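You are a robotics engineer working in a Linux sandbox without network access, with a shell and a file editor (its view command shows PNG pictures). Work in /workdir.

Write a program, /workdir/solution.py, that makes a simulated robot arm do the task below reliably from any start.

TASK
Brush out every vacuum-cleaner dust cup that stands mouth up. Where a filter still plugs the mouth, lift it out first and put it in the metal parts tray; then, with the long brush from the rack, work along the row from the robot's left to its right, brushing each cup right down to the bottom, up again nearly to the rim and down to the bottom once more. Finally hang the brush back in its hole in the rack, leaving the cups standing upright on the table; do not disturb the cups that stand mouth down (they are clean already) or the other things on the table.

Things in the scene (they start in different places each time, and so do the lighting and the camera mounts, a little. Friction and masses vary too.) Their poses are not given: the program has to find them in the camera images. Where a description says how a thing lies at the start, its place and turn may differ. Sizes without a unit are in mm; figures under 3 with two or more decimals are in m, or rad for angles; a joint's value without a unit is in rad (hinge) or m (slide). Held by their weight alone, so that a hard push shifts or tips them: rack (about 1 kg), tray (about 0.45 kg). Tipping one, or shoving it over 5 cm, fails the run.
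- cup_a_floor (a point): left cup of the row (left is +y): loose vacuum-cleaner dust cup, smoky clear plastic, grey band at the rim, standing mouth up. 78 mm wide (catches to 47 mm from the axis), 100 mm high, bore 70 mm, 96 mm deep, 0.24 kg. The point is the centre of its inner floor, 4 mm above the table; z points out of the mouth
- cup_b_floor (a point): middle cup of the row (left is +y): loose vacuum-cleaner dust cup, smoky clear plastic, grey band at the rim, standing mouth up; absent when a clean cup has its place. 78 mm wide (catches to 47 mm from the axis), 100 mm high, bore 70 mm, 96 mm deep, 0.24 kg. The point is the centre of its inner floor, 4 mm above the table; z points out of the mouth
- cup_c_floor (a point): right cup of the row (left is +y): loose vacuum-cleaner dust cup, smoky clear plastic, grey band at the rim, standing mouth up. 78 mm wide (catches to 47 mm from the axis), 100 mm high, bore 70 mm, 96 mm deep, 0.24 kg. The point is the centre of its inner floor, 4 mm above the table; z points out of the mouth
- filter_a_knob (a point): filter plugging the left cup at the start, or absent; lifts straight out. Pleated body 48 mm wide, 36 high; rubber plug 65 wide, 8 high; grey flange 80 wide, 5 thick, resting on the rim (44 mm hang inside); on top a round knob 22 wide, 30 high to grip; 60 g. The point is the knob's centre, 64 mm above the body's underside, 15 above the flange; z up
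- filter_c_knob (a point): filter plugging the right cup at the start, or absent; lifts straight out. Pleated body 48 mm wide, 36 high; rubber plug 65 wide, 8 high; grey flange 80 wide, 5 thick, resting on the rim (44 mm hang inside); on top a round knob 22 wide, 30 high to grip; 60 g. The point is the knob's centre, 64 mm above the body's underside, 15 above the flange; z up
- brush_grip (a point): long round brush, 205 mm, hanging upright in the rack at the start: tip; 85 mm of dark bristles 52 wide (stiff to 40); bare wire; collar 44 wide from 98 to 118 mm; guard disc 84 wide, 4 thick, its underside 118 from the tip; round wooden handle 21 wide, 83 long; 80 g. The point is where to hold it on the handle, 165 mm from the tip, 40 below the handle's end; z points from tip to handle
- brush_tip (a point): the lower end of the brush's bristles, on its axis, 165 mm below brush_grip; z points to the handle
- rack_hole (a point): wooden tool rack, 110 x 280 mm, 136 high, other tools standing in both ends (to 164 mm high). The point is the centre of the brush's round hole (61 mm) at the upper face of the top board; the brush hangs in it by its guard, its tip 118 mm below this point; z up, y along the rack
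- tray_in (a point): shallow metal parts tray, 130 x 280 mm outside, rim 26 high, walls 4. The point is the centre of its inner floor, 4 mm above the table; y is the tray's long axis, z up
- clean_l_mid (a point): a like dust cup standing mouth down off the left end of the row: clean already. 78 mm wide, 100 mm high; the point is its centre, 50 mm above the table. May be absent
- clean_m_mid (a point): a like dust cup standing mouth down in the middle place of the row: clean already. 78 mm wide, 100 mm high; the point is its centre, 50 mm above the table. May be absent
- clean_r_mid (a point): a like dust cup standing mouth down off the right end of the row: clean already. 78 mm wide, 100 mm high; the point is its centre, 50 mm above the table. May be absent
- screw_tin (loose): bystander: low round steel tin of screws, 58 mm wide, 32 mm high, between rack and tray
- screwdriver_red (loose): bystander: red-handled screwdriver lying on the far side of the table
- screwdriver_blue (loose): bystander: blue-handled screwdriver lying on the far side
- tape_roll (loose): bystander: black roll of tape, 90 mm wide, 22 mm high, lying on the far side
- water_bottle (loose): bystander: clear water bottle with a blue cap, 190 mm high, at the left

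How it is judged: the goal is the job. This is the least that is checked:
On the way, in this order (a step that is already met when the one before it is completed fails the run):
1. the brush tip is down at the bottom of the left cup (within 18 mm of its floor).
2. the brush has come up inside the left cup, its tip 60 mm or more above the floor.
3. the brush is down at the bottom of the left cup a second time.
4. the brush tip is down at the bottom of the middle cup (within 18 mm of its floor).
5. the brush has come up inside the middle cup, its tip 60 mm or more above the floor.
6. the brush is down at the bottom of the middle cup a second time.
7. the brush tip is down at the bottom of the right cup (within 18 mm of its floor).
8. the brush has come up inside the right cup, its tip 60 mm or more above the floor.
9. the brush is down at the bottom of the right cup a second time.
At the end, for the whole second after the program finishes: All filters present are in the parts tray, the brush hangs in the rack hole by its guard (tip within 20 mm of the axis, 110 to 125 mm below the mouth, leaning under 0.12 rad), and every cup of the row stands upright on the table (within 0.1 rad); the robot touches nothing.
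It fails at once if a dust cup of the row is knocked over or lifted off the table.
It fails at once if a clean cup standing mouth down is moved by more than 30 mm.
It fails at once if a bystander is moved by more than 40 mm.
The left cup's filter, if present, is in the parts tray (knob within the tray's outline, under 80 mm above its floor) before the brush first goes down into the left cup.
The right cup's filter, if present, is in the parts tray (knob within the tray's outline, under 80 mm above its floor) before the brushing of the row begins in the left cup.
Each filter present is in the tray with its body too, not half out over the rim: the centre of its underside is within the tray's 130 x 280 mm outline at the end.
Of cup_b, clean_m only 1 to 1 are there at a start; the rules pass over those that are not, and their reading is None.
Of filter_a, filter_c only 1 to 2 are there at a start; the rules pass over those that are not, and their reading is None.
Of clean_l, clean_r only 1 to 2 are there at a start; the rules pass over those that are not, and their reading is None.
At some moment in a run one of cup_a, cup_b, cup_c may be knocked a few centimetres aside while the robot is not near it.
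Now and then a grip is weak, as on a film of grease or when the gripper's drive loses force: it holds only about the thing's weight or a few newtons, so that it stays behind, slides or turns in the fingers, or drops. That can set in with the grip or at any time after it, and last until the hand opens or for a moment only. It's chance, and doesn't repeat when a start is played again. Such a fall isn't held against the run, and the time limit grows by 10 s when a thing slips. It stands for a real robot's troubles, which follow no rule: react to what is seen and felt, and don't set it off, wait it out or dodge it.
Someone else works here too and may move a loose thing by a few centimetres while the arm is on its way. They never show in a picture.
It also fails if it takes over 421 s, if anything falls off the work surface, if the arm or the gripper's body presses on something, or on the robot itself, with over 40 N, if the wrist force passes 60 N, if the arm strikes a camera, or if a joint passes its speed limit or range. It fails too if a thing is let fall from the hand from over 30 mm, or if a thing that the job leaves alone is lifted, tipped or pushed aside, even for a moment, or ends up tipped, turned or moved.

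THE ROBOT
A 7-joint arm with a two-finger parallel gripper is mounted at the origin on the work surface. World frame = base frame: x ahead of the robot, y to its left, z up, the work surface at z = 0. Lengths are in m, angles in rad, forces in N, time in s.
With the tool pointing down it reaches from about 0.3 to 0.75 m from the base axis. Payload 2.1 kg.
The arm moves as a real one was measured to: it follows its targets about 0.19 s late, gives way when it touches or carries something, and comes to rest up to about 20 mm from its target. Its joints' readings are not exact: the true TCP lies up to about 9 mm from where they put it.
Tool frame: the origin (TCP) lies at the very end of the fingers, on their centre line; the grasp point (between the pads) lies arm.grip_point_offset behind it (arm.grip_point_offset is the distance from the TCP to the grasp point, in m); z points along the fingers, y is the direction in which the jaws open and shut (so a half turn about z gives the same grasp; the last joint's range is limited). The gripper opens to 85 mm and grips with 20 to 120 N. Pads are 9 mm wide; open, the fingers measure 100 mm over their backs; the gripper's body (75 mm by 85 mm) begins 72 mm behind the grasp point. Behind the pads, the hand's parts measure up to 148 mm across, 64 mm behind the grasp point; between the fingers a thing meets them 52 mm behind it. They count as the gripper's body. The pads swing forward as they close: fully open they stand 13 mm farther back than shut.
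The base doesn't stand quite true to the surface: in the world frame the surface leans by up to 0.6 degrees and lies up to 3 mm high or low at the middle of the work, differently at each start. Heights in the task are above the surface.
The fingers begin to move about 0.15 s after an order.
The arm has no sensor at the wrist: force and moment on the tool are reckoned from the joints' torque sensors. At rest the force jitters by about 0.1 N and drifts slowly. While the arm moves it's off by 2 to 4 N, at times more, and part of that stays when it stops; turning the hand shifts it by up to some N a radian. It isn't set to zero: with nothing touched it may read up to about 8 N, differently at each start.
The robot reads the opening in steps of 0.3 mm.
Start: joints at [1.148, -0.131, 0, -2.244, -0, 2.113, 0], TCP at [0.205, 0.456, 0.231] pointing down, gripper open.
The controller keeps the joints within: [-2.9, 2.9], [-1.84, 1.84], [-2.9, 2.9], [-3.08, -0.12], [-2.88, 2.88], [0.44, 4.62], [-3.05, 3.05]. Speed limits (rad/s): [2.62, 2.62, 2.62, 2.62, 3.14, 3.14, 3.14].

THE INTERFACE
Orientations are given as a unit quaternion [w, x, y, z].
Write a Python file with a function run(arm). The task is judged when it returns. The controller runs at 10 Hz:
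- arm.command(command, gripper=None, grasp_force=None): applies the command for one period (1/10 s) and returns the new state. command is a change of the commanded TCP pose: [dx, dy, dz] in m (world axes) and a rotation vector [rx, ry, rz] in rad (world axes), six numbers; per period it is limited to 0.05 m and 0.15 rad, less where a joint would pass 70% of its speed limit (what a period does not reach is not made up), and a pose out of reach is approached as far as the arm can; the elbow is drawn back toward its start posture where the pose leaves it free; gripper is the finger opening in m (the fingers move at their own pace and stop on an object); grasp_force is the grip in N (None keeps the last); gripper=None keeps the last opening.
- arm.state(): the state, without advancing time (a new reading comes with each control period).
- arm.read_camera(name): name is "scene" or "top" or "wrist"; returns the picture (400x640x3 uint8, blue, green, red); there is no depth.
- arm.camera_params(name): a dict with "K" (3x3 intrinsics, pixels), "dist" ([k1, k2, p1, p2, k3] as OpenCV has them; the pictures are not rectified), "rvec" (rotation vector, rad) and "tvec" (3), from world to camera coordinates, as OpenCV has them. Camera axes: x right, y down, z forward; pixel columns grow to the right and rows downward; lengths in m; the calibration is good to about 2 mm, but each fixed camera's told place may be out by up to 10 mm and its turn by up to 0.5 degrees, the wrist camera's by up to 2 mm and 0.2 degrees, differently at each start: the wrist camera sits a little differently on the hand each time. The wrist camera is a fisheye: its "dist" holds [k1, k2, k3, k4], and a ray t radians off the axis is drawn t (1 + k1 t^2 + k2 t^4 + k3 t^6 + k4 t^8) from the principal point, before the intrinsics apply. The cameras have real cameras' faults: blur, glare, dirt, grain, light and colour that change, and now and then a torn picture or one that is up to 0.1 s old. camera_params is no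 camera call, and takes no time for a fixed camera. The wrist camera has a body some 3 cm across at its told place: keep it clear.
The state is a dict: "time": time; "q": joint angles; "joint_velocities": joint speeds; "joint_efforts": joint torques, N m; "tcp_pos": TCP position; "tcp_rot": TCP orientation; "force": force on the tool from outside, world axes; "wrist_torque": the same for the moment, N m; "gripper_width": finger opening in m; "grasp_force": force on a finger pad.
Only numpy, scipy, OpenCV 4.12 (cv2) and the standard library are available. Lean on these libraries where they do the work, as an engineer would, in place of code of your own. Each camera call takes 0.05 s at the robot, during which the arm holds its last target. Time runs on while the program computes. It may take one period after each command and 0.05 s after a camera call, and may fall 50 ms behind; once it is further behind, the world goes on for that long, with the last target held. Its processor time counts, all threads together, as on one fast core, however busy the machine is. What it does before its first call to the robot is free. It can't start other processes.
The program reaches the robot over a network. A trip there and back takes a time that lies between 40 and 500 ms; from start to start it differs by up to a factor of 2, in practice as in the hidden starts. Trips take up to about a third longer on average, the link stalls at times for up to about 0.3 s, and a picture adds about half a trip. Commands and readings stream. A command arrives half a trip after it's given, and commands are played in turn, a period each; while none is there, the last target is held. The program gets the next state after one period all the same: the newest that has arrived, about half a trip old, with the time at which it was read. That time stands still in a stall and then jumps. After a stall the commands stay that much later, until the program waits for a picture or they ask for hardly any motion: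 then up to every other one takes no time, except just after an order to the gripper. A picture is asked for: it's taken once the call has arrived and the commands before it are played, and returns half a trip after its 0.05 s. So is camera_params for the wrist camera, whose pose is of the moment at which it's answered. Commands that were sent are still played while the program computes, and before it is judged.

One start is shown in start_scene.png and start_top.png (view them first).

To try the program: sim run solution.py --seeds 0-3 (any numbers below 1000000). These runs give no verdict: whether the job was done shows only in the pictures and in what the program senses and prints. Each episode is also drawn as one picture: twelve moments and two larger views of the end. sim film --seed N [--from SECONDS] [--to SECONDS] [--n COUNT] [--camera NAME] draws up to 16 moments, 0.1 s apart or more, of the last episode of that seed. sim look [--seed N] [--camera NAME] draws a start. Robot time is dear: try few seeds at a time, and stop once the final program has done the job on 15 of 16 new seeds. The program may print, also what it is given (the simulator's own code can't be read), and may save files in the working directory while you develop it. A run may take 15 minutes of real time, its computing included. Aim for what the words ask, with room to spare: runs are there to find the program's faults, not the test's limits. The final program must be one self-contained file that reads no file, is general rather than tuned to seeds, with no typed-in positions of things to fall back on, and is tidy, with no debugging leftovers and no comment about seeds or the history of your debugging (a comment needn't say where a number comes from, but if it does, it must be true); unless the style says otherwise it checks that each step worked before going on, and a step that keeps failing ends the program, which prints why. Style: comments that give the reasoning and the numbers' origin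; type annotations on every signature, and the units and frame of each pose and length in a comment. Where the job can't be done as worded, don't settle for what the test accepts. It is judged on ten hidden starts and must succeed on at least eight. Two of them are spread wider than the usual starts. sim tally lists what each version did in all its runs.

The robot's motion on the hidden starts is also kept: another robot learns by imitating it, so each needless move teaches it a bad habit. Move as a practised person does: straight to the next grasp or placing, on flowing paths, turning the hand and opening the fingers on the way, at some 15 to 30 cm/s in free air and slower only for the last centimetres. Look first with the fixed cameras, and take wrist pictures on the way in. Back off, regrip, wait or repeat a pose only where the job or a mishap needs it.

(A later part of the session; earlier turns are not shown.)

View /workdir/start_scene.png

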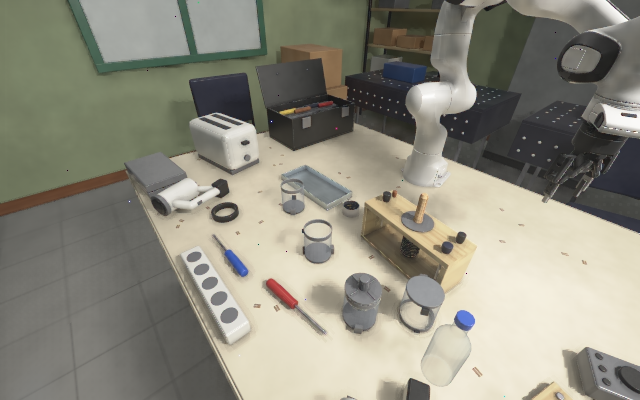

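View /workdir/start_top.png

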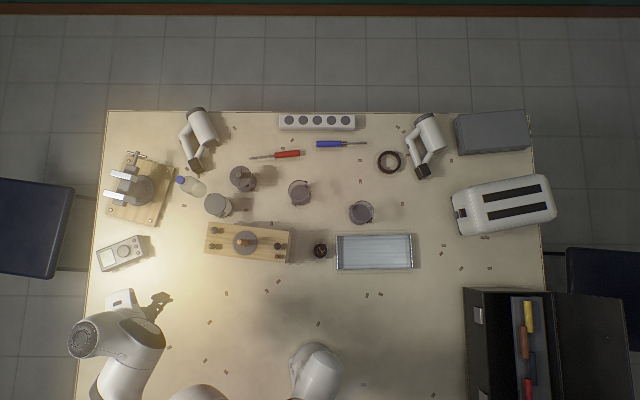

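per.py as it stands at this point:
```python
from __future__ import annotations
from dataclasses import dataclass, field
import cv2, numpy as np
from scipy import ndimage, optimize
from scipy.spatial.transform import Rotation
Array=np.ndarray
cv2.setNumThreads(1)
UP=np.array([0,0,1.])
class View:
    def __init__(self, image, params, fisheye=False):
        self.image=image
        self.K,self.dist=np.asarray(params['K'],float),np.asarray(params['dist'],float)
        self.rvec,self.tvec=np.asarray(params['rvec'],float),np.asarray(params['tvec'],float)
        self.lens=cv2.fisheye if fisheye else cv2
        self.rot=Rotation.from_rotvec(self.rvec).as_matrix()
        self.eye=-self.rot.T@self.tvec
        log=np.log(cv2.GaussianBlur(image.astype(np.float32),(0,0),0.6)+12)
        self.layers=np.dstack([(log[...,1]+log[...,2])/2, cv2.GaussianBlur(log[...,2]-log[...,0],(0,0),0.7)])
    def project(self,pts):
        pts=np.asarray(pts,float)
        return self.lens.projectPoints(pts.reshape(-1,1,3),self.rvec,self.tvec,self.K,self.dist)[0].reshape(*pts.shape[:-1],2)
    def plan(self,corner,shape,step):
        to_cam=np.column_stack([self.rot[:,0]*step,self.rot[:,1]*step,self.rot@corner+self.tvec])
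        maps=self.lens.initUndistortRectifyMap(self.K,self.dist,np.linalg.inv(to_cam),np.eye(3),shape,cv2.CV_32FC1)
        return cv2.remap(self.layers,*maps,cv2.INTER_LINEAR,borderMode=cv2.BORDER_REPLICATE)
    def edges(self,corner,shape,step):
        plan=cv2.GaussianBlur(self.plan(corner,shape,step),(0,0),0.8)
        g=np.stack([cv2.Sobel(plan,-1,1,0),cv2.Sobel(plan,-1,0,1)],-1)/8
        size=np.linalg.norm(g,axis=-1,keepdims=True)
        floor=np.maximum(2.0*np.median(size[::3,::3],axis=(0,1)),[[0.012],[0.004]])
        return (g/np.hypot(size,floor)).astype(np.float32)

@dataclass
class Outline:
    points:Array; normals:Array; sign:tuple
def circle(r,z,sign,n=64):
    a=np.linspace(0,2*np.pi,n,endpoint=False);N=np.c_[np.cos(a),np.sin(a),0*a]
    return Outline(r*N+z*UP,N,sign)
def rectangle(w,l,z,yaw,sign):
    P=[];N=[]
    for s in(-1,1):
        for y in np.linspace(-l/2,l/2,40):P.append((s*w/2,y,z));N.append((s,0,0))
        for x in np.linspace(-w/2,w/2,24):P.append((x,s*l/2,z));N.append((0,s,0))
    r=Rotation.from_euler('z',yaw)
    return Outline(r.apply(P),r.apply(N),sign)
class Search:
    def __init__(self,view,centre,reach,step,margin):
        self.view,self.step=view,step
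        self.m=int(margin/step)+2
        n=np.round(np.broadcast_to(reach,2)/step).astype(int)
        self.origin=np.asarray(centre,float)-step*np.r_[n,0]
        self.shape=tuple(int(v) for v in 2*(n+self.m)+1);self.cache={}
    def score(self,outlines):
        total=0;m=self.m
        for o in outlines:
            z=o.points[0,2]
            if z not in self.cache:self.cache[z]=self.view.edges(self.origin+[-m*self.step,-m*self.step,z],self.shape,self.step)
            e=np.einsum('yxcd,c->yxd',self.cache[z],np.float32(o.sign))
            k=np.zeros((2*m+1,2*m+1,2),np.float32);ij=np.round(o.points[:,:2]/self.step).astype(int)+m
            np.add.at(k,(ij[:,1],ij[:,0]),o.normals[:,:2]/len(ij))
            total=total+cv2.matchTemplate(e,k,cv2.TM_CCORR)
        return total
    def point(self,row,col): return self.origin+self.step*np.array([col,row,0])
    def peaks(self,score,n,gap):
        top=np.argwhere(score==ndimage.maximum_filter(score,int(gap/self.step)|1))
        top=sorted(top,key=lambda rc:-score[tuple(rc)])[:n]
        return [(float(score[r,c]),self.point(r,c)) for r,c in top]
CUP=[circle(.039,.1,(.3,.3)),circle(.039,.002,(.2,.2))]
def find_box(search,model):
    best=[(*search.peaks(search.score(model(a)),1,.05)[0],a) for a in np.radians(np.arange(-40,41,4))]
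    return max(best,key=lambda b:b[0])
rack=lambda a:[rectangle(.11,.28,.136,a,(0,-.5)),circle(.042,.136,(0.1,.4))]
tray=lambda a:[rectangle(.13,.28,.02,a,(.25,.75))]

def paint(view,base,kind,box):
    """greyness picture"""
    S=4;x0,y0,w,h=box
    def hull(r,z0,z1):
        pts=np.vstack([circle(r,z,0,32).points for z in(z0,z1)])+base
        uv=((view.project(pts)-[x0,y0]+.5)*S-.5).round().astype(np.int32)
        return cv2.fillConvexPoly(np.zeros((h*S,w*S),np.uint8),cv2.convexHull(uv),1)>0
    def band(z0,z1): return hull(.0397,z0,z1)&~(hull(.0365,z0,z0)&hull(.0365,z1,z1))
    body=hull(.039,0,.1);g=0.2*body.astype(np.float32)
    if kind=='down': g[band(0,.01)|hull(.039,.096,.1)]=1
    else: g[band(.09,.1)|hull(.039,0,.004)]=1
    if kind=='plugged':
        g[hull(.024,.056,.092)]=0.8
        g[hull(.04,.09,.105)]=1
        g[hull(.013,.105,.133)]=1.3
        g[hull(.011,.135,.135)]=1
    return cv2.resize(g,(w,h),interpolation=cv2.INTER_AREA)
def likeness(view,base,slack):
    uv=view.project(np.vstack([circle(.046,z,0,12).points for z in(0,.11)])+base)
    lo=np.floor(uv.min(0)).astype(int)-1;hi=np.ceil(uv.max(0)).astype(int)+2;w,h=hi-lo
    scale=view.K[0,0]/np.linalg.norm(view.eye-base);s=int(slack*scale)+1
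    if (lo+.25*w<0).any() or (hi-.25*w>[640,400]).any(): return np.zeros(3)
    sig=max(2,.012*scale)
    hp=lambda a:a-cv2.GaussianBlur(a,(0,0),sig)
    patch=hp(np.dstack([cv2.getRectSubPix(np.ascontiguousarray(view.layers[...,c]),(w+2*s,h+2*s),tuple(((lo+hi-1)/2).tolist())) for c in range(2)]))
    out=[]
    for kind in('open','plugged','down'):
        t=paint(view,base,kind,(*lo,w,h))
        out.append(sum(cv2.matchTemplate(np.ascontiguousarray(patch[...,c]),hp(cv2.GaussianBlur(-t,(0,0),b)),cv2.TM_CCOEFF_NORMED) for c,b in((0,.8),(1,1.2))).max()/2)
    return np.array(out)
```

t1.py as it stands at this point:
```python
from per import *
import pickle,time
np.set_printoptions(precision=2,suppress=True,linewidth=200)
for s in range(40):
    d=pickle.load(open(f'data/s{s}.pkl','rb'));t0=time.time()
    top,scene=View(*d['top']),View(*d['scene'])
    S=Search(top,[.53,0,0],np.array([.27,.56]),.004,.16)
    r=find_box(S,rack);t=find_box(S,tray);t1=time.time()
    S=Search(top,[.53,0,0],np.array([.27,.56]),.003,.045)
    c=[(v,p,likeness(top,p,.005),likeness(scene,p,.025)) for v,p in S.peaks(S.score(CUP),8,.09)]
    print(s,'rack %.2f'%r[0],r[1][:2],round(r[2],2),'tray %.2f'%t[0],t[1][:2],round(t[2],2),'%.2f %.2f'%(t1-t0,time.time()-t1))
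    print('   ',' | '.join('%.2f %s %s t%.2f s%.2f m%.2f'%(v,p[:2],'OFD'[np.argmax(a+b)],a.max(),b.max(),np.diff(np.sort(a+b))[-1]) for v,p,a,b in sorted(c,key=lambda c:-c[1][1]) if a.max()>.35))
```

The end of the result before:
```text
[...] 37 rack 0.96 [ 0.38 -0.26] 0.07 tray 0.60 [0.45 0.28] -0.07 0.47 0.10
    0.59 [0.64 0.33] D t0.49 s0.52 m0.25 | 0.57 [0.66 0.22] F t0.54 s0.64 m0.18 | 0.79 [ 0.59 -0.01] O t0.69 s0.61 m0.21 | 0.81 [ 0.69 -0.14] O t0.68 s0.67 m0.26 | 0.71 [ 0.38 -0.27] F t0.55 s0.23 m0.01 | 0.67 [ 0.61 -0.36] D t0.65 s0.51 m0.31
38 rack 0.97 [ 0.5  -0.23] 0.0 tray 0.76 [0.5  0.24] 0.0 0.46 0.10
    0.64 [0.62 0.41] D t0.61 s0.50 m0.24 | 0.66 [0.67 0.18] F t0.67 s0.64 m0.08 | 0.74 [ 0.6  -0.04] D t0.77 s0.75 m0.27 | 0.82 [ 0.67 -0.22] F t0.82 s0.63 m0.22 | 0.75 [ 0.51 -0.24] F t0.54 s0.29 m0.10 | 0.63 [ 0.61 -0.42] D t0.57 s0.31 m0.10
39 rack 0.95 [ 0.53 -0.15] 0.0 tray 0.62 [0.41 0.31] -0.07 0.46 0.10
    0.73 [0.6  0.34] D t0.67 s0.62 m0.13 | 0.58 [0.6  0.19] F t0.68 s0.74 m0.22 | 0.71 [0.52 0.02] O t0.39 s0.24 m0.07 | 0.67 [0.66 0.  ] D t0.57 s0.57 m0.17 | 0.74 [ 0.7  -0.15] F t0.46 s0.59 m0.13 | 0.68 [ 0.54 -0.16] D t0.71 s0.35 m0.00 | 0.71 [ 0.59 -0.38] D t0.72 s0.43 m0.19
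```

```bash
cd /workdir; cat > p_vision.py <<'E'
from __future__ import annotations

import itertools
from collections import deque
from dataclasses import dataclass, field
from typing import Any, Callable, Sequence

import cv2
import numpy as np
from scipy import ndimage, optimize
from scipy.spatial.transform import Rotation

Array = np.ndarray
cv2.setNumThreads(1)
UP = np.array([0.0, 0.0, 1.0])

CUP_R, CUP_H, CUP_FLOOR = 0.039, 0.100, 0.004
FLANGE_R, FLANGE_T, KNOB_H, FILTER_BELOW = 0.040, 0.005, 0.030, 0.044
GUARD_R, GUARD_T, GUARD_TO_TIP, GRIP_TO_TIP, BRUSH_L = 0.042, 0.004, 0.118, 0.165, 0.205
RACK_W, RACK_L, RACK_H, RACK_TOOLS_H, HOLE_R = 0.110, 0.280, 0.136, 0.164, 0.0305
TRAY_W, TRAY_L, TRAY_H, TRAY_FLOOR = 0.130, 0.280, 0.026, 0.004
OPEN, PLUGGED, CLEAN = range(3)


class Failure(Exception):
    pass


class View:
    def __init__(self, image, params, fisheye=False):
        self.K, self.dist, self.rvec, self.tvec = (
            np.asarray(params[key], float) for key in ("K", "dist", "rvec", "tvec"))
        self.lens = cv2.fisheye if fisheye else cv2
        self.rot = Rotation.from_rotvec(self.rvec).as_matrix()
        self.eye = -self.rot.T @ self.tvec
        self.image = image
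        self.smooth = cv2.GaussianBlur(image.astype(np.float32), (0, 0), 0.6)
        log = np.log(self.smooth + 12)
        warmth = cv2.GaussianBlur(log[..., 2] - log[..., 0], (0, 0), 0.7)
        self.layers = np.dstack([(log[..., 1] + log[..., 2]) / 2, warmth])
        self.clear = np.ones(image.shape[:2], np.float32)

    def project(self, points):
        points = np.asarray(points, float)
        pixels = self.lens.projectPoints(points.reshape(-1, 1, 3), self.rvec, self.tvec, self.K, self.dist)[0]
        return pixels.reshape(*points.shape[:-1], 2)

    def sample(self, layer, points):
        return cv2.remap(layer, self.project(points).astype(np.float32), None, cv2.INTER_LINEAR)

    def hide(self, points):
        cv2.fillConvexPoly(self.clear, cv2.convexHull(self.project(points).astype(np.int32)), 0)

    def edges(self, corner, shape, step):
        to_camera = np.column_stack([self.rot[:, :2] * step, self.rot @ corner + self.tvec])
        maps = self.lens.initUndistortRectifyMap(
            self.K, self.dist, np.linalg.inv(to_camera), np.eye(3), shape, cv2.CV_32FC1)
        plan = cv2.remap(self.layers, *maps, cv2.INTER_LINEAR, borderMode=cv2.BORDER_REPLICATE)
        plan = cv2.GaussianBlur(plan, (0, 0), 0.8)
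        slope = np.stack([cv2.Sobel(plan, -1, 1, 0), cv2.Sobel(plan, -1, 0, 1)], -1) / 8
        size = np.linalg.norm(slope, axis=-1, keepdims=True)
        grain = np.maximum(2 * np.median(size[::3, ::3], axis=(0, 1)), [[0.012], [0.004]])
        clear = cv2.remap(self.clear, *maps, cv2.INTER_LINEAR)
        return (slope / np.hypot(size, grain) * clear[..., None, None]).astype(np.float32)


@dataclass
class Outline:
    points: Array
    normals: Array
    weights: tuple


def ring(radius, z, count=64):
    angle = np.linspace(0, 2 * np.pi, count, endpoint=False)
    return np.column_stack([radius * np.cos(angle), radius * np.sin(angle), np.full(count, z)])


def circle(radius, z, weights):
    return Outline(ring(radius, z), ring(1.0, 0.0), weights)


def rectangle(width, length, z, yaw, weights):
    points, normals = [], []
    for side in (-1, 1):
        points += [(side * width / 2, y, z) for y in np.linspace(-0.48, 0.48, 40) * length]
        points += [(x, side * length / 2, z) for x in np.linspace(-0.46, 0.46, 24) * width]
        normals += [(side, 0, 0)] * 40 + [(0, side, 0)] * 24
    turn = Rotation.from_euler("z", yaw)
    return Outline(turn.apply(points), turn.apply(normals), weights)


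COVERED_CUP = [circle(CUP_R, CUP_H, (0.3, 0.3)), circle(CUP_R, 0.002, (0.2, 0.2))]
OPEN_CUP = [circle(0.0400, 0.096, (0.25, 0.15)), circle(0.0360, 0.096, (-0.2, -0.1)),
            circle(CUP_R, 0.002, (0.15, 0.15))]
FLANGE = [circle(FLANGE_R, 0.0, (0.5, 0.5))]
GUARD = [circle(GUARD_R, 0.0, (0.3, 0.7))]


def rack_outline(yaw):
    return [rectangle(RACK_W, RACK_L, RACK_H, yaw, (0.0, -1.0))]


def tray_outline(yaw):
    return [rectangle(TRAY_W, TRAY_L, 0.02, yaw, (0.25, 0.75))]


class Search:
    def __init__(self, view, centre, reach, step, size):
        self.view, self.step = view, step
        self.margin = int(size / step) + 2
        cells = np.round(np.broadcast_to(reach, 2) / step).astype(int)
        self.origin = centre - step * np.append(cells, 0)
        self.shape = tuple((2 * (cells + self.margin) + 1).tolist())
        self.planes = {}

    def score(self, model):
        total, margin = 0.0, self.margin
        for outline in model:
            z = outline.points[0, 2]
            if z not in self.planes:
                corner = self.origin + [-margin * self.step, -margin * self.step, z]
                self.planes[z] = self.view.edges(corner, self.shape, self.step)
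            edges = np.einsum("yxcd,c->yxd", self.planes[z], np.float32(outline.weights))
            kernel = np.zeros((2 * margin + 1, 2 * margin + 1, 2), np.float32)
            col, row = (np.round(outline.points[:, :2] / self.step).astype(int) + margin).T
            np.add.at(kernel, (row, col), outline.normals[:, :2] / len(row))
            total = total + cv2.matchTemplate(edges, kernel, cv2.TM_CCORR)
        return total

    def peaks(self, model, count=1, gap=0.04):
        score = self.score(model)
        cells = np.argwhere(score == ndimage.maximum_filter(score, 2 * int(gap / self.step) + 1))
        cells = cells[np.argsort(-score[tuple(cells.T)])[:count]]
        return [(float(score[row, col]), self.origin + self.step * np.array([col, row, 0])) for row, col in cells]

    def turned(self, model, yaws):
        return max(((*self.peaks(model(yaw))[0], yaw) for yaw in yaws), key=lambda found: found[0])


def snap(view, model, start, z_spread, reach=0.004):
    """returns pos, share, seen"""
    points = np.vstack([o.points for o in model])
    normals = np.vstack([o.normals for o in model])
    weights = np.vstack([np.tile(o.weights, (len(o.points), 1)) for o in model]) * [1.0, 3.0]
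    place = start.copy()
    for span in (reach, 0.003):
        offsets = np.linspace(-span, span, 17)
        probes = place + points[:, None] + offsets[:, None] * normals[:, None]
        profile = np.einsum("pkc,pc->pk", view.sample(view.layers, probes), weights)
        seen = view.sample(view.clear, probes[:, [0, -1]]).min(axis=1) > 0.9
        slope = np.gradient(profile, axis=1) * (1 - 0.3 * (offsets / span) ** 2)
        best = slope[:, 1:-1].argmax(axis=1) + 1
        left, mid, right = (slope[np.arange(len(best)), best + k] for k in (-1, 0, 1))
        good = seen & (mid >= np.maximum(left, right)) & (mid > 0.15 * np.percentile(mid, 80)) & (mid > 0)
        if good.sum() < 12:
            return start, 0.0
        shift = offsets[best] + (offsets[1] - offsets[0]) * 0.5 * (left - right) / (left - 2 * mid + right - 1e-9)
        rays = (place + points + shift[:, None] * normals - view.eye)[good]

        def misfit(p):
            edge = p + points[good]
            hit = view.eye + rays * ((edge[:, 2] - view.eye[2]) / rays[:, 2])[:, None]
            return np.append(np.sum((hit - edge) * normals[good], axis=1) / 0.0006, (p[2] - start[2]) / z_spread)

        fit = optimize.least_squares(misfit, place, loss="cauchy", x_scale=0.001, max_nfev=15)
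        place = fit.x
    return place, float(np.sum(np.abs(fit.fun[:-1]) < 2.0) / max(seen.sum(), len(seen) / 3))


def paint_cup(view, base, kind, corner, size):
    fine = 3

    def solid(radius, low, high):
        pixels = view.project(base + np.vstack([ring(radius, low, 32), ring(radius, high, 32)]))
        hull = cv2.convexHull(np.round((pixels - corner + 0.5) * fine - 0.5).astype(np.int32))
        return cv2.fillConvexPoly(np.zeros(size[::-1] * fine, np.uint8), hull, 1) > 0

    def band(low, high):
        return solid(0.0397, low, high) & ~(solid(0.0365, low, low) & solid(0.0365, high, high))

    grey = 0.2 * solid(CUP_R, 0, CUP_H).astype(np.float32)
    if kind == CLEAN:
        grey[band(0, 0.01) | solid(CUP_R, CUP_H - CUP_FLOOR, CUP_H)] = 1
    else:
        grey[band(CUP_H - 0.01, CUP_H) | solid(CUP_R, 0, CUP_FLOOR)] = 1
    if kind == PLUGGED:
        top = CUP_H + FLANGE_T
        grey[solid(0.024, CUP_H - FILTER_BELOW, CUP_H)] = 0.8
        grey[solid(FLANGE_R, CUP_H - 0.01, top)] = 1
        grey[solid(0.013, top, top + KNOB_H)] = 1.3
        grey[solid(0.011, top + KNOB_H, top + KNOB_H)] = 1
    return cv2.resize(grey, tuple(size.tolist()), interpolation=cv2.INTER_AREA)


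def likeness(view, base, slack):
    bounds = base + np.vstack([ring(0.046, 0, 12), ring(0.046, 0.11, 12)])
    if view.sample(view.clear, bounds[None]).mean() < 0.6:
        return np.zeros(3)
    pixels = view.project(bounds)
    corner = np.floor(pixels.min(axis=0)).astype(int) - 1
    size = np.ceil(pixels.max(axis=0)).astype(int) + 2 - corner
    per_metre = view.K[0, 0] / np.linalg.norm(view.eye - base)

    def detail(picture):
        return picture - cv2.GaussianBlur(picture, (0, 0), max(2.0, 0.012 * per_metre))

    window = tuple((size + 2 * int(slack * per_metre + 1)).tolist())
    middle = tuple((corner + (size - 1) / 2).tolist())
    patches = [detail(cv2.getRectSubPix(layer, window, middle)) for layer in cv2.split(view.layers)]
    scores = []
    for kind in (OPEN, PLUGGED, CLEAN):
        painted = -paint_cup(view, base, kind, corner, size)
        matches = [cv2.matchTemplate(patch, detail(cv2.GaussianBlur(painted, (0, 0), blur)), cv2.TM_CCOEFF_NORMED)
                   for patch, blur in zip(patches, (0.8, 1.2))]
        scores.append(np.mean(matches, axis=0).max())
    return np.array(scores)


@dataclass(eq=False)
class Cup:
    base: Array
    votes: Array
    kind: int = CLEAN


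@dataclass
class Box:
    base: Array
    yaw: float

    def local(self, points):
        return Rotation.from_euler("z", -self.yaw).apply(points - self.base)

    def distance(self, points, width, length):
        return np.linalg.norm(np.maximum(np.abs(self.local(points)[..., :2]) - [width / 2, length / 2], 0), axis=-1)


ROWS = [left + (a, b, c) + right
        for left, right in (((CLEAN,), ()), ((), (CLEAN,)), ((CLEAN,), (CLEAN,)))
        for a, c in ((PLUGGED, OPEN), (OPEN, PLUGGED), (PLUGGED, PLUGGED))
        for b in (OPEN, CLEAN)]
BENCH_CENTRE, BENCH_REACH = np.array([0.53, 0.0, 0.0]), np.array([0.27, 0.58])


def survey(top, scene):
    yaws = np.radians(np.arange(-36, 37, 4))
    search = Search(top, BENCH_CENTRE, BENCH_REACH, 0.005, 0.16)
    rack_score, *rack = search.turned(rack_outline, yaws)
    tray_score, *tray = search.turned(tray_outline, yaws)
    rack, tray = Box(*rack), Box(*tray)
    search = Search(top, BENCH_CENTRE, BENCH_REACH, 0.003, 0.045)
    spots = [p for model in (COVERED_CUP, OPEN_CUP) for _, p in search.peaks(model, 10)
             if rack.distance(p, RACK_W, RACK_L) > 0.02 and tray.distance(p, TRAY_W, TRAY_L) > 0.02]
    found = [Cup(p, likeness(top, p, 0.004) + likeness(scene, p, 0.025)) for p in spots]
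    found = sorted(found, key=lambda cup: -cup.votes.max())[:12]
    found.sort(key=lambda cup: -cup.base[1])
    best, cups, kinds = -np.inf, (), ()
    for count in (4, 5):
        for row in itertools.combinations(found, count):
            if min(np.hypot(*(a.base - b.base)[:2]) for a, b in itertools.combinations(row, 2)) < 0.07:
                continue
            for pattern in (r for r in ROWS if len(r) == count):
                total = sum(cup.votes[kind] - 0.72 for cup, kind in zip(row, pattern))
                if total > best:
                    best, cups, kinds = total, row, pattern
    for cup, kind in zip(cups, kinds):
        cup.kind = kind
    survey.dbg = (rack_score, tray_score, [(c.votes.max(), c.base) for c in found if all(np.linalg.norm(c.base - k.base) > .05 for k in cups)])
    return rack, tray, list(cups)
E
cat > t1.py <<'E'
from p_vision import *
import pickle,time,sys
np.set_printoptions(precision=2,suppress=True,linewidth=200)
for s in range(40):
    d=pickle.load(open(f'data/s{s}.pkl','rb'));t0=time.time()
    r,t,c=survey(View(*d['top']),View(*d['scene']))
    a,b,rest=survey.dbg
    print(s,'%.2fs r%.2f t%.2f'%(time.time()-t0,a,b),' | '.join('%s %s %.2f m%.2f'%(k.base[:2],'OFD'[k.kind],k.votes[k.kind],k.votes[k.kind]-np.delete(k.votes,k.kind).max()) for k in c),'REST %.2f %s'%max(rest,key=lambda r:r[0]) if rest else '')
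E
python3 t1.py
```

```text
0 0.38s r0.96 t0.75 [0.7  0.13] O 0.93 m0.18 | [0.54 0.02] O 1.15 m0.02 | [ 0.64 -0.2 ] F 1.44 m0.25 | [ 0.59 -0.39] D 1.06 m0.10 REST 0.63 [ 0.76 -0.27  0.  ]
1 0.37s r0.98 t0.87 [0.69 0.35] D 1.21 m0.17 | [0.68 0.11] F 1.37 m0.24 | [0.57 0.05] D 1.08 m0.21 | [ 0.52 -0.12] F 1.36 m0.16 REST 0.42 [0.43 0.06 0.  ]
2 0.37s r0.95 t0.83 [0.57 0.41] D 0.90 m0.16 | [0.65 0.29] F 1.11 m0.15 | [0.67 0.04] D 1.04 m0.16 | [ 0.61 -0.08] F 1.16 m0.21 REST 0.38 [ 0.43 -0.01  0.  ]
3 0.39s r0.92 t0.82 [0.65 0.33] D 0.75 m0.12 | [0.67 0.21] F 0.74 m0.04 | [0.71 0.07] O 0.79 m0.14 | [ 0.68 -0.22] O 1.02 m0.17 | [ 0.72 -0.5 ] D 0.73 m0.12 REST 0.42 [ 0.73 -0.3   0.  ]
4 0.36s r0.97 t0.85 [0.58 0.32] D 1.05 m0.24 | [0.61 0.12] F 1.15 m0.18 | [ 0.62 -0.02] D 1.21 m0.27 | [ 0.64 -0.17] F 1.38 m0.25 | [ 0.61 -0.39] D 1.06 m0.34 REST 0.43 [ 0.73 -0.3   0.  ]
5 0.37s r0.98 t0.83 [0.61 0.16] O 1.27 m0.26 | [0.53 0.02] O 1.15 m0.01 | [ 0.59 -0.17] F 1.36 m0.19 | [ 0.62 -0.39] D 0.96 m0.32 REST 0.46 [ 0.73 -0.26  0.  ]
6 0.39s r0.91 t0.78 [0.6  0.22] F 1.18 m0.19 | [ 0.62 -0.04] D 1.16 m0.28 | [ 0.63 -0.19] F 1.13 m0.12 | [ 0.62 -0.38] D 0.97 m0.34 REST 0.51 [ 0.73 -0.29  0.  ]
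7 0.37s r0.99 t0.81 [0.63 0.21] O 1.38 m0.22 | [0.6  0.03] O 1.46 m0.33 | [ 0.56 -0.27] F 1.33 m0.20 | [ 0.6  -0.37] D 1.08 m0.29 REST 0.71 [ 0.73 -0.28  0.  ]
8 0.37s r0.90 t0.72 [0.6  0.34] D 1.19 m0.32 | [0.53 0.11] F 1.16 m0.13 | [ 0.7  -0.05] O 1.20 m0.12 | [ 0.64 -0.18] F 1.48 m0.24 REST 0.56 [ 0.76 -0.24  0.  ]
9 0.39s r0.93 t0.70 [0.68 0.35] D 0.97 m0.28 | [0.65 0.21] F 1.11 m0.15 | [0.66 0.05] D 1.32 m0.33 | [ 0.66 -0.24] F 1.40 m0.18 | [ 0.61 -0.39] D 0.81 m-0.01 REST 0.62 [ 0.76 -0.28  0.  ]
10 0.37s r0.85 t0.88 [0.69 0.13] F 1.16 m0.21 | [ 0.66 -0.02] O 0.93 m0.10 | [ 0.65 -0.19] O 1.30 m0.23 | [ 0.62 -0.39] D 0.92 m0.31 REST 0.66 [ 0.73 -0.28  0.  ]
11 0.38s r0.96 t0.76 [0.63 0.34] D 1.27 m0.31 | [0.52 0.15] F 1.44 m0.18 | [0.63 0.04] D 1.31 m0.30 | [ 0.67 -0.1 ] F 1.49 m0.25 | [ 0.55 -0.39] D 1.34 m0.36 REST 0.57 [ 0.73 -0.27  0.  ]
12 0.39s r0.98 t0.75 [0.67 0.37] D 1.22 m0.21 | [0.54 0.1 ] F 1.57 m0.23 | [0.71 0.06] O 1.09 m0.23 | [ 0.56 -0.19] F 1.56 m0.24 | [ 0.6  -0.42] D 1.22 m0.30 REST 0.55 [ 0.73 -0.24  0.  ]
13 0.40s r0.90 t0.73 [0.48 0.46] D 0.95 m0.20 | [0.71 0.1 ] F 1.01 m0.14 | [ 0.67 -0.06] O 1.12 m0.24 | [ 0.66 -0.17] F 1.26 m0.17 | [ 0.62 -0.4 ] D 1.05 m0.26 REST 0.50 [0.49 0.14 0.  ]
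14 0.38s r0.98 t0.79 [0.57 0.38] D 1.30 m0.27 | [0.57 0.24] F 1.30 m0.22 | [0.62 0.  ] O 1.33 m0.21 | [ 0.63 -0.12] F 1.47 m0.24 REST 0.50 [ 0.72 -0.24  0.  ]
15 0.40s r0.85 t0.74 [0.63 0.39] D 1.32 m0.22 | [0.7  0.06] F 1.16 m0.17 | [ 0.59 -0.01] D 1.22 m0.26 | [ 0.71 -0.11] F 1.23 m0.15 | [ 0.67 -0.3 ] D 1.00 m0.25 REST 0.66 [ 0.77 -0.25  0.  ]
16 0.40s r0.96 t0.71 [0.68 0.18] F 1.38 m0.22 | [0.59 0.06] D 1.14 m0.21 | [ 0.68 -0.08] F 1.46 m0.24 | [ 0.55 -0.35] D 1.30 m0.32 REST 0.49 [0.41 0.08 0.  ]
17 0.39s r0.97 t0.86 [0.49 0.3 ] D 1.10 m0.20 | [0.6  0.18] O 1.35 m0.22 | [0.7  0.01] O 1.34 m0.26 | [ 0.63 -0.18] F 1.45 m0.23 | [ 0.55 -0.41] D 1.34 m0.36 REST 0.51 [ 0.71 -0.28  0.  ]
18 0.38s r0.89 t0.84 [0.55 0.1 ] O 1.35 m0.19 | [0.68 0.02] D 1.28 m0.32 | [ 0.7  -0.12] F 1.32 m0.21 | [ 0.52 -0.38] D 1.01 m0.17 REST 0.65 [ 0.77 -0.26  0.  ]
19 0.38s r0.98 t0.74 [0.63 0.38] D 1.20 m0.26 | [0.65 0.19] F 1.25 m0.23 | [0.57 0.06] D 1.23 m0.27 | [ 0.6  -0.07] F 1.46 m0.19 | [ 0.65 -0.32] D 1.03 m0.23 REST 0.62 [ 0.73 -0.26  0.  ]
20 0.39s r0.97 t0.85 [0.7  0.05] F 1.17 m0.22 | [ 0.61 -0.04] O 1.25 m0.29 | [ 0.55 -0.23] O 1.33 m0.21 | [ 0.47 -0.42] D 1.27 m0.24 REST 0.51 [ 0.77 -0.28  0.  ]
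21 0.39s r0.95 t0.89 [0.6  0.38] D 1.39 m0.19 | [0.65 0.23] F 1.48 m0.21 | [0.7  0.12] O 1.34 m0.30 | [ 0.69 -0.16] O 1.37 m0.21 | [ 0.62 -0.36] D 1.06 m0.29 REST 0.80 [ 0.75 -0.25  0.  ]
22 0.40s r0.97 t0.84 [0.6  0.32] D 1.03 m0.20 | [0.63 0.21] F 1.26 m0.27 | [0.6  0.03] D 1.23 m0.21 | [ 0.58 -0.28] F 1.36 m0.15 REST 0.56 [0.45 0.01 0.  ]
23 0.38s r0.95 t0.81 [0.64 0.37] D 0.88 m0.12 | [0.62 0.26] F 0.77 m0.18 | [0.63 0.  ] D 1.31 m0.34 | [ 0.6  -0.23] O 1.30 m0.17 | [ 0.59 -0.43] D 1.13 m0.26 REST 0.60 [ 0.73 -0.27  0.  ]
24 0.39s r0.98 t0.76 [0.67 0.31] D 1.26 m0.29 | [0.65 0.07] O 1.12 m0.11 | [ 0.59 -0.02] D 1.31 m0.21 | [ 0.58 -0.22] F 1.42 m0.28 | [ 0.57 -0.38] D 1.14 m0.28 REST 0.51 [ 0.33 -0.02  0.  ]
25 0.40s r0.95 t0.81 [0.6  0.33] D 1.39 m0.23 | [0.68 0.14] O 1.13 m0.25 | [ 0.66 -0.06] O 1.17 m0.01 | [ 0.61 -0.18] F 1.22 m0.18 | [ 0.58 -0.37] D 1.16 m0.32 REST 0.51 [ 0.77 -0.28  0.  ]
26 0.39s r0.97 t0.95 [0.58 0.36] D 1.20 m0.24 | [0.69 0.19] F 1.48 m0.26 | [0.64 0.03] D 1.27 m0.17 | [ 0.5  -0.17] F 1.36 m0.16 | [ 0.5  -0.42] D 1.27 m0.36 REST 0.68 [ 0.69 -0.23  0.  ]
27 0.41s r0.97 t0.90 [0.63 0.35] D 0.95 m0.26 | [0.69 0.21] F 1.12 m0.19 | [0.66 0.07] O 0.86 m0.06 | [ 0.68 -0.1 ] F 1.12 m0.19 REST 0.53 [ 0.78 -0.26  0.  ]
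28 0.37s r0.97 t0.84 [0.57 0.39] D 1.11 m0.15 | [0.68 0.13] F 0.95 m0.04 | [ 0.64 -0.01] O 1.11 m0.11 | [ 0.53 -0.23] F 1.41 m0.21 | [ 0.62 -0.34] D 1.11 m0.27 REST 0.69 [ 0.74 -0.26  0.  ]
29 0.38s r0.97 t0.85 [0.55 0.34] D 1.24 m0.30 | [0.61 0.14] F 1.29 m0.22 | [ 0.65 -0.  ] D 1.12 m0.26 | [ 0.63 -0.12] O 1.20 m0.21 | [ 0.57 -0.42] D 1.38 m0.34 REST 0.50 [ 0.77 -0.26  0.  ]
30 0.39s r0.97 t0.86 [0.52 0.41] D 1.23 m0.32 | [0.62 0.26] F 1.47 m0.27 | [0.63 0.11] O 1.43 m0.22 | [ 0.69 -0.19] O 1.40 m0.26 REST 0.60 [ 0.72 -0.29  0.  ]
31 0.41s r0.93 t0.73 [0.61 0.39] D 1.14 m0.26 | [0.6  0.25] F 1.07 m0.19 | [0.6  0.01] D 1.43 m0.29 | [ 0.68 -0.09] O 1.24 m0.19 | [ 0.65 -0.33] D 0.92 m0.10 REST 0.71 [ 0.74 -0.28  0.  ]
32 0.39s r0.97 t0.65 [0.68 0.23] F 1.11 m0.14 | [0.65 0.1 ] O 1.16 m0.14 | [ 0.68 -0.13] F 1.36 m0.20 | [ 0.58 -0.37] D 1.28 m0.26 REST 0.48 [ 0.76 -0.23  0.  ]
33 0.41s r0.98 t0.73 [0.64 0.19] F 1.49 m0.23 | [ 0.63 -0.07] O 1.44 m0.25 | [ 0.62 -0.26] O 1.36 m0.24 | [ 0.6  -0.42] D 1.11 m0.33 REST 0.62 [ 0.76 -0.28  0.  ]
34 0.39s r0.95 t0.76 [0.51 0.38] D 0.72 m0.10 | [0.66 0.28] F 1.01 m0.12 | [0.69 0.  ] O 1.18 m0.21 | [ 0.53 -0.23] O 1.22 m0.14 | [ 0.56 -0.37] D 1.21 m0.25 REST 0.37 [ 0.8  -0.04  0.  ]
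35 0.41s r0.97 t0.77 [0.58 0.32] D 1.26 m0.25 | [0.57 0.1 ] F 1.29 m0.18 | [ 0.57 -0.02] O 1.38 m0.15 | [ 0.67 -0.12] O 1.42 m0.28 | [ 0.59 -0.36] D 1.36 m0.37 REST 0.66 [ 0.71 -0.28  0.  ]
36 0.40s r0.97 t0.94 [0.59 0.35] D 1.35 m0.19 | [0.64 0.11] F 1.49 m0.25 | [ 0.55 -0.03] O 1.29 m0.17 | [ 0.57 -0.21] F 1.34 m0.20 | [ 0.59 -0.43] D 1.26 m0.27 REST 0.58 [ 0.38 -0.03  0.  ]
37 0.41s r0.94 t0.57 [0.64 0.33] D 1.00 m0.24 | [0.66 0.22] F 1.17 m0.19 | [ 0.59 -0.01] O 1.29 m0.20 | [ 0.68 -0.13] O 1.36 m0.25 | [ 0.61 -0.36] D 1.17 m0.32 REST 0.59 [ 0.76 -0.27  0.  ]
38 0.40s r0.96 t0.76 [0.62 0.41] D 1.10 m0.24 | [0.67 0.18] F 1.32 m0.08 | [ 0.6  -0.04] D 1.52 m0.28 | [ 0.67 -0.22] F 1.45 m0.24 | [ 0.61 -0.42] D 0.82 m0.10 REST 0.68 [ 0.76 -0.28  0.  ]
39 0.40s r0.94 t0.62 [0.6  0.34] D 1.30 m0.15 | [0.6  0.19] F 1.42 m0.23 | [0.66 0.01] D 1.17 m0.20 | [ 0.68 -0.15] F 1.10 m0.14 | [ 0.6  -0.38] D 1.17 m0.17 REST 0.61 [0.52 0.02 0.  ]
```

```bash
cd /workdir; sed -i '/survey.dbg/d' p_vision.py; cat > p_motion.py <<'E'


PERIOD = 0.1
FAST, BRISK, SLOW = 0.28, 0.13, 0.05


def facing(position):
    return Rotation.from_euler("xz", [np.pi, np.arctan2(position[1], position[0]) + np.pi / 2])


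class Hand:
    def __init__(self, arm):
        self.arm = arm
        self.wrist = arm.camera_params("wrist")
        self.state = arm.state()
        to_camera = Rotation.from_rotvec(self.wrist["rvec"])
        self.camera_rot = to_camera * self.rot
        self.camera_pos = to_camera.apply(self.pos) + self.wrist["tvec"]
        self.goal, self.goal_rot = self.pos, self.rot
        self.sent, self.sent_rot = self.pos, self.rot
        self.trim = np.zeros(6)
        self.history = deque([(self.goal, self.goal_rot, self.trim)] * 9, maxlen=9)
        self.opening = None
        self.held_width = 0.0

    @property
    def pos(self):
        return np.array(self.state["tcp_pos"])

    @property
    def rot(self):
        return Rotation.from_quat(self.state["tcp_rot"], scalar_first=True)

    @property
    def width(self):
        return self.state["gripper_width"]

    def _learn_trim(self, gain):
        past = list(self.history)[:-2]
        goals = np.array([goal for goal, _, _ in past])
        index = np.linspace(0, len(past) - 1, 61)
        trail = np.column_stack([np.interp(index, np.arange(len(past)), axis) for axis in goals.T])
        nearest = np.argmin(np.linalg.norm(trail - self.pos, axis=1) + 0.0002 * np.abs(index - 3.5))
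        low = min(int(index[nearest]), len(past) - 2)
        turn = (past[low + 1][1] * past[low][1].inv()).as_rotvec() * (index[nearest] - low)
        wanted_rot = Rotation.from_rotvec(turn) * past[low][1]
        error = np.append(self.pos - trail[nearest], (self.rot * wanted_rot.inv()).as_rotvec())
        trim_then = np.mean([trim for _, _, trim in past[3:6]], axis=0)
        speed = np.linalg.norm(goals[-1] - goals[0]) / (PERIOD * (len(past) - 1))
        limit = np.array([0.025] * 3 + [0.06] * 3)
        self.trim = np.clip(self.trim + gain / (1 + (speed / 0.15) ** 2) * (trim_then - error - self.trim), -limit, limit)

    def step(self, goal=None, rot=None, gain=0.35):
        self.goal = self.goal if goal is None else goal
        self.goal_rot = self.goal_rot if rot is None else rot
        self._learn_trim(gain)
        self.history.append((self.goal, self.goal_rot, self.trim))
        target, target_rot = self.goal + self.trim[:3], Rotation.from_rotvec(self.trim[3:]) * self.goal_rot
        change = np.append(target - self.sent, (target_rot * self.sent_rot.inv()).as_rotvec())
        self.state = self.arm.command(change, gripper=self.opening, grasp_force=GRIP_FORCE)
        self.sent, self.sent_rot = target, target_rot
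        if self.held_width and self.width < self.held_width - 0.008:
            self.held_width = 0.0
            raise Slipped

    def hold(self, periods, gain=0.35):
        for _ in range(periods):
            self.step(gain=gain)

    def move(self, legs, rot=None, gain=0.35, limit=12.0):
        points = np.array([self.goal] + [point for point, _ in legs])
        spans = np.linalg.norm(np.diff(points, axis=0), axis=1) / [speed for _, speed in legs]
        start_rot = self.goal_rot
        turn = np.zeros(3) if rot is None else (rot * start_rot.inv()).as_rotvec()
        spans *= max(1.0, np.linalg.norm(turn) / 0.9 / max(spans.sum(), 1e-6))
        times = np.append(0, np.cumsum(spans + 1e-6))
        ticks = np.arange(-3, times[-1] / PERIOD + 4) * PERIOD
        path = np.column_stack([np.interp(ticks, times, axis) for axis in points.T])
        path = ndimage.convolve1d(path, np.array([2, 3, 3, 3, 2]) / 13, axis=0, mode="nearest")[2:-1]
        path[-1] = points[-1]
        across = np.cumsum(np.linalg.norm(np.diff(np.vstack([self.goal, path]), axis=0) * [1, 1, 0.05], axis=1)) + 1e-9
        rest = np.array(self.state["force"])
        for point, share in zip(path, across / across[-1]):
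            self.step(point, Rotation.from_rotvec(turn * share) * start_rot, gain)
            if self.state["force"][2] - rest[2] > limit:
                raise Blocked

    def settle(self, tolerance=0.002):
        for _ in range(15):
            if np.linalg.norm(self.pos - self.goal) < tolerance:
                return
            self.step()

    def look(self):
        self.hold(3, gain=0.0)
        image = self.arm.read_camera("wrist")
        self.state = self.arm.state()
        to_camera = self.camera_rot * self.rot.inv()
        pose = {"rvec": to_camera.as_rotvec(), "tvec": self.camera_pos - to_camera.apply(self.pos)}
        view = View(image, {**self.wrist, **pose}, fisheye=True)
        view.hide(self.pos + self.rot.apply([(x, y, z) for x in (-0.02, 0.1) for y in (-0.075, 0.075) for z in (-0.06, -0.1)]))
        return view

    def grip(self, opening):
        self.opening = opening
        widths = []
        for _ in range(25):
            self.step(gain=0.0)
            widths.append(self.width)
            if opening == 0 and self.state["grasp_force"] > 0.5 * GRIP_FORCE and len(widths) > 1 and abs(widths[-1] - widths[-2]) < 0.0007:
                break
            if opening == 0 and self.width < 0.004:
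                break
            if opening > 0 and self.width > opening - 0.012:
                break
        return self.width


class Slipped(Exception):
    pass


class Blocked(Exception):
    pass


GRIP_FORCE = 50.0
E
cat > p_task.py <<'E'


JAWS = 0.055
NO_Z = np.array([0.35, 0.35, 0.0, 0.35, 0.35, 0.35])


class Job:
    def __init__(self, arm):
        top, scene = (View(arm.read_camera(name), arm.camera_params(name)) for name in ("top", "scene"))
        self.hand = Hand(arm)
        self.rack, self.tray, self.cups = survey(top, scene)
        self.brush_in_rack = True
        self.placed = []
        print([(c.base, c.kind) for c in self.cups], self.rack, self.tray)

    def skyline(self, points, radius):
        tops = np.full(len(points), 0.035)

        def lift(distance, top):
            tops[distance < radius] = np.maximum(tops[distance < radius], top)

        def apart(base):
            return np.linalg.norm((points - base)[:, :2], axis=1)

        for cup in self.cups:
            lift(apart(cup.base) - 0.047, CUP_H + (FLANGE_T + KNOB_H) * (cup.kind == PLUGGED))
        for spot in self.placed:
            lift(apart(spot) - FLANGE_R, 0.085)
        lift(self.rack.distance(points, RACK_W, RACK_L), RACK_TOOLS_H)
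        if self.brush_in_rack:
            lift(apart(self.rack.base) - 0.011, RACK_H - GUARD_TO_TIP + BRUSH_L)
        return tops

    def route(self, start, end, below, radius):
        share = np.linspace(0, 1, 41)
        line = start + share[:, None] * (end - start)
        need = np.maximum(self.skyline(line, radius + 0.025) + below + 0.025, line[:, 2])
        legs, at = [(np.append(start[:2], need[0]), FAST)], 0
        while at < len(share) - 1:
            slopes = (need[at + 1:] - need[at]) / (share[at + 1:] - share[at])
            at += 1 + np.flatnonzero(slopes > slopes.max() - 1e-9)[-1]
            legs.append((np.append(line[at, :2], need[at]), FAST))
        return legs + [(end, FAST)]

    def travel(self, end, below=0.0, radius=0.04, first=(), rot=None):
        start = first[-1][0] if first else self.hand.goal
        self.hand.move([*first, *self.route(start, end, below, radius)], rot or facing(end))

    @staticmethod
    def short_of(target, distance):
        return target + facing(target).apply([distance, 0, 0])

    def lift_filter(self, cup, leave):
        hand = self.hand
        hand.opening = JAWS
        self.travel(self.short_of(cup.base, 0.02) + 0.195 * UP, first=leave)
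        view = hand.look()
        score, flange = Search(view, cup.base + 0.1025 * UP, 0.06, 0.0015, 0.045).peaks(FLANGE)[0]
        flange, share = snap(view, FLANGE, flange, 0.005)
        cup.base = flange - 0.1025 * UP
        print("filter", score, share, cup.base, likeness(view, cup.base, 0.003))
        grasp = flange + 0.0085 * UP
        hand.move([(grasp + 0.05 * UP, BRISK), (grasp + 0.015 * UP, BRISK), (grasp, SLOW)])
        hand.settle()
        print(" at", hand.pos - grasp, hand.state["force"])
        hand.held_width = hand.grip(0.0)
        print(" width", hand.width, hand.state["grasp_force"], hand.state["force"])
        cup.kind = OPEN

    def put_filter(self, side):
        hand = self.hand
        spot = self.tray.base + Rotation.from_euler("z", self.tray.yaw).apply([0, side, 0])
        self.travel(spot + 0.13 * UP, 0.055, 0.04, [(hand.goal + 0.065 * UP, BRISK)])
        view = hand.look()
        score, base, yaw = Search(view, self.tray.base, 0.06, 0.003, 0.16).turned(tray_outline, self.tray.yaw + np.radians(np.arange(-12, 13, 3)))
        self.tray = Box(base, yaw)
        print("tray", score, self.tray)
        spot = self.tray.base + Rotation.from_euler("z", self.tray.yaw).apply([0, side, 0])
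        down = spot + (TRAY_FLOOR + 0.055 - 0.003) * UP
        hand.move([(down + 0.02 * UP, BRISK), (down, SLOW)], gain=NO_Z)
        hand.hold(5, NO_Z)
        print(" at", hand.pos - down, hand.state["force"])
        hand.held_width = 0.0
        hand.grip(JAWS)
        self.placed.append(spot)
        return [(hand.goal + 0.04 * UP, BRISK)]

    def take_brush(self, leave):
        hand = self.hand
        self.travel(self.short_of(self.rack.base, 0.02) + 0.25 * UP, first=leave)
        view = hand.look()
        score, guard = Search(view, self.rack.base + 0.138 * UP, 0.06, 0.0015, 0.045).peaks(GUARD)[0]
        guard, share = snap(view, GUARD, guard, 0.005)
        print("guard", score, share, guard)
        self.rack.base = guard - 0.138 * UP
        grasp = guard + (0.045 - hand.arm.grip_point_offset) * UP
        hand.move([(grasp + 0.07 * UP, BRISK), (grasp + 0.015 * UP, BRISK), (grasp, SLOW)])
        hand.settle()
        print(" at", hand.pos - grasp, hand.state["force"])
        hand.held_width = hand.grip(0.0)
        print(" width", hand.width, hand.state["grasp_force"], hand.state["force"])
        self.brush_in_rack = False
        self.guard_in_hand = hand.rot.inv().apply(guard - hand.pos) * [1, 0, 1]
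        axis = hand.rot.inv().apply(-UP) * [1, 0, 1]
        self.axis_in_hand = axis / np.linalg.norm(axis)
        print(" in hand", self.guard_in_hand, self.axis_in_hand)
        return [(hand.goal + 0.03 * UP, 0.08), (hand.goal + 0.135 * UP, 0.2)]

    def brush_pose(self, tip):
        rot = facing(tip) * Rotation.align_vectors([0, 0, 1], self.axis_in_hand)[0]
        return tip - rot.apply(self.guard_in_hand + 0.12 * self.axis_in_hand), rot

    def look_past_brush(self):
        hand = self.hand
        view = hand.look()
        model = [Outline(o.points, o.normals, o.weights) for o in GUARD]
        guard, share = snap(view, model, hand.pos + hand.rot.apply(self.guard_in_hand), 0.01)
        print("  held", hand.rot.inv().apply(guard - hand.pos), share)
        view.hide(guard + np.vstack([ring(0.045, 0), ring(0.029, -0.12)]))
        return view

    def brush_cup(self, cup, leave):
        hand = self.hand
        end, rot = self.brush_pose(self.short_of(cup.base, 0.045) + 0.135 * UP)
        self.travel(end, 0.147, 0.03, leave, rot)
        view = self.look_past_brush()
        peaks = Search(view, cup.base, 0.07, 0.0015, 0.045).peaks(OPEN_CUP, 2, 0.01)
        base, share = snap(view, OPEN_CUP, peaks[0][1], 0.004)
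        print("cup", peaks, base, share, likeness(view, base, 0.003))
        cup.base = base
        floor, rot = self.brush_pose(base + CUP_FLOOR * UP)
        hand.move([(floor + 0.118 * UP, 0.1), (floor + 0.08 * UP, 0.07), (floor + 0.015 * UP, BRISK), (floor - 0.003 * UP, SLOW)], rot, NO_Z)
        hand.hold(5, NO_Z)
        print(" at", hand.pos - floor, hand.state["force"])
        hand.move([(floor + 0.095 * UP, BRISK), (floor + 0.015 * UP, BRISK), (floor - 0.003 * UP, SLOW)], rot, NO_Z)
        hand.hold(5, NO_Z)
        print(" at", hand.pos - floor, hand.state["force"])
        return [(floor + 0.125 * UP, 0.16)]

    def hang_brush(self, leave):
        hand = self.hand
        end, rot = self.brush_pose(self.short_of(self.rack.base, 0.045) + 0.19 * UP)
        self.travel(end, 0.147, 0.03, leave, rot)
        view = self.look_past_brush()
        print("rack", Search(view, self.rack.base, 0.06, 0.002, 0.16).turned(rack_outline, self.rack.yaw + np.radians(np.arange(-6, 7, 1))))
        seat, rot = self.brush_pose(self.rack.base + (RACK_H - GUARD_TO_TIP) * UP)
        hand.move([(seat + 0.145 * UP, 0.1), (seat + 0.1 * UP, 0.07), (seat + 0.025 * UP, BRISK), (seat - 0.002 * UP, SLOW)], rot, NO_Z)
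        hand.hold(5, NO_Z)
        print(" at", hand.pos - seat, hand.state["force"])
        hand.held_width = 0.0
        hand.grip(JAWS)
        hand.move([(hand.goal + 0.1 * UP, 0.18)])
        hand.look()

    def do(self):
        plugged = [cup for cup in self.cups if cup.kind == PLUGGED]
        leave = []
        for cup, side in zip(plugged, (0.055, -0.055) if len(plugged) > 1 else (0.0,)):
            self.lift_filter(cup, leave)
            leave = self.put_filter(side)
        leave = self.take_brush(leave)
        for cup in self.cups:
            if cup.kind == OPEN:
                leave = self.brush_cup(cup, leave)
        self.hang_brush(leave)


def run(arm):
    Job(arm).do()
E
cat > harness.py <<'E'


# ---- development recorder (not part of the solution) ----
import pickle as _pk, time as _tm, traceback as _tb, builtins as _b
np.set_printoptions(precision=4, suppress=True, linewidth=200)
_run = run
_rec = {}
def print(*a): _b.print('[%5.1f]' % _rec['arm'].state()['time'], *a)
def run(arm):
    _rec.update(arm=arm); log = []; views = []
    vi = View.__init__
    def init(self, image, params, fisheye=False):
        vi(self, image, params, fisheye); views.append((image, dict(params), fisheye, arm.state()))
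    View.__init__ = init
    st = Hand.step
    def step(self, *a, **k):
        try: return st(self, *a, **k)
        finally: log.append((self.goal, self.goal_rot.as_quat(), self.trim, self.state, self.opening))
    Hand.step = step
    try: _run(arm)
    except Exception: _b.print(_tb.format_exc())
    f = 'data/r_%d.pkl' % _tm.time_ns(); _pk.dump((log, views), open(f, 'wb')); _b.print(f)
E
cat > go.sh <<'E'
#!/bin/bash
# usage: go.sh seeds [extra harness]
if [ -f p_task.py ]; then cat p_vision.py p_motion.py p_task.py > solution.py; fi
cat solution.py harness.py $2 > dev.py
sim run dev.py --seeds $1 > last.txt; cat last.txt >> all.txt
python3 - <<'P'
import re,os
t=open('last.txt').read()
for blk in re.split(r'(?m)^(?=seed \d+: )',t):
    m=re.match(r'seed (\d+):.*?(data/r_\d+.pkl)',blk,re.S)
    if m: os.rename(m[2],'data/run%s.pkl'%m[1])
print(re.sub(r' *data/r_\d+.pkl\n','',t))
P
E
chmod +x go.sh; ./go.sh 0
```

```text
seed 0: ran (58.3 s, 0.49 s of it while the program computed)
  peaks (forces smoothed over 0.04 s; joint_speed as a share of its limit): {'wrist_N': 5.51, 'joint_speed': 0.43}; upsets: ['cup_a knocked at 47.8 s']
  printed:
    [  1.4] [(array([0.704, 0.129, 0.   ]), 0), (array([0.539, 0.021, 0.   ]), 0), (array([ 0.638, -0.201,  0.   ]), 1), (array([ 0.587, -0.387,  0.   ]), 2)] Box(base=array([0.41, 0.3 , 0.  ]), yaw=np.float64(-0.13962634015954636)) Box(base=array([ 0.445, -0.2  ,  0.   ]), yaw=np.float64(0.06981317007977318))
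    [  5.4] filter 0.9024847745895386 0.859375 [ 0.6446 -0.2091  0.0067] [0.5967 0.8223 0.7569]
    [  8.1]  at [ 0.004  -0.0022 -0.001 ] [ 2.1681  3.9711 -3.4088]
    [  8.9]  width 0.019695 49.30954299517907 [ 0.0513  2.1246 -3.4302]
    [ 11.4] tray 0.5655244588851929 Box(base=array([ 0.448, -0.215,  0.   ]), yaw=np.float64(0.12217304763960307))
    [ 13.2]  at [-0.0048  0.0034  0.0051] [ 1.8007  2.307  -3.4724]
    [ 17.4] guard 0.869734525680542 0.984375 [0.4127 0.294  0.1466]
    [ 20.3]  at [ 0.0015  0.0009 -0.002 ] [-1.8553  1.9382 -3.3649]
    [ 21.1]  width 0.019392 48.73287207577505 [-2.211   0.5155 -4.5068]
    [ 21.1]  in hand [0.0005 0.     0.0281] [ 0.0018 -0.      1.    ]
    [ 24.5]   held [ 0.0046 -0.0009  0.0267] 1.0
    [ 24.5] cup [(0.46480080485343933, array([0.704 , 0.1215, 0.    ])), (0.15104898810386658, array([0.7205, 0.135 , 0.    ]))] [0.7033 0.1212 0.0159] 0.6604938271604939 [0.3551 0.2899 0.3002]
    [ 27.5]  at [-0.0035  0.003  -0.0013] [ 0.0308  3.0316 -4.536 ]
    [ 30.1]  at [-0.0047 -0.0014 -0.0011] [-0.2802  2.5515 -3.207 ]
    [ 33.0]   held [ 0.004  -0.0016  0.0248] 0.9230769230769231
    [ 33.0] cup [(0.5063109397888184, array([0.5465, 0.015 , 0.    ])), (0.14607933163642883, array([0.563 , 0.0345, 0.    ]))] [0.5456 0.0145 0.0127] 0.5574712643678161 [0.5437 0.4287 0.4536]
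    [ 35.8]  at [-0.0012 -0.0021 -0.0018] [-2.2163  1.8383 -3.8884]
    [ 38.6]  at [-0.0026 -0.0011 -0.0012] [ 0.6916  2.6597 -4.7767]
    [ 41.3]   held [ 0.0044 -0.0009  0.0265] 0.8461538461538461
    [ 41.3] cup [(0.5324868559837341, array([ 0.6476, -0.2181,  0.0067])), (0.14208200573921204, array([ 0.6311, -0.2196,  0.0067]))] [ 0.647  -0.2183  0.0127] 0.6206896551724138 [0.5563 0.4554 0.4562]
    [ 44.2]  at [ 0.0007  0.001  -0.004 ] [ 1.3899  1.7128 -5.5739]
    [ 46.9]  at [-0.0016 -0.     -0.003 ] [ 1.7156  2.6329 -3.9361]
    [ 51.2]   held [ 0.0043 -0.0008  0.0265] 0.8717948717948718
    [ 51.2] rack (0.7825769782066345, array([0.4167, 0.29  , 0.0086]), np.float64(-0.12217304763960307))
    [ 54.4]  at [-0.0007 -0.0007  0.0002] [-2.0967  3.5157 -2.278 ]
seed 0 drawn, picture: /workdir/pics/film_43_0.png
1 run
```

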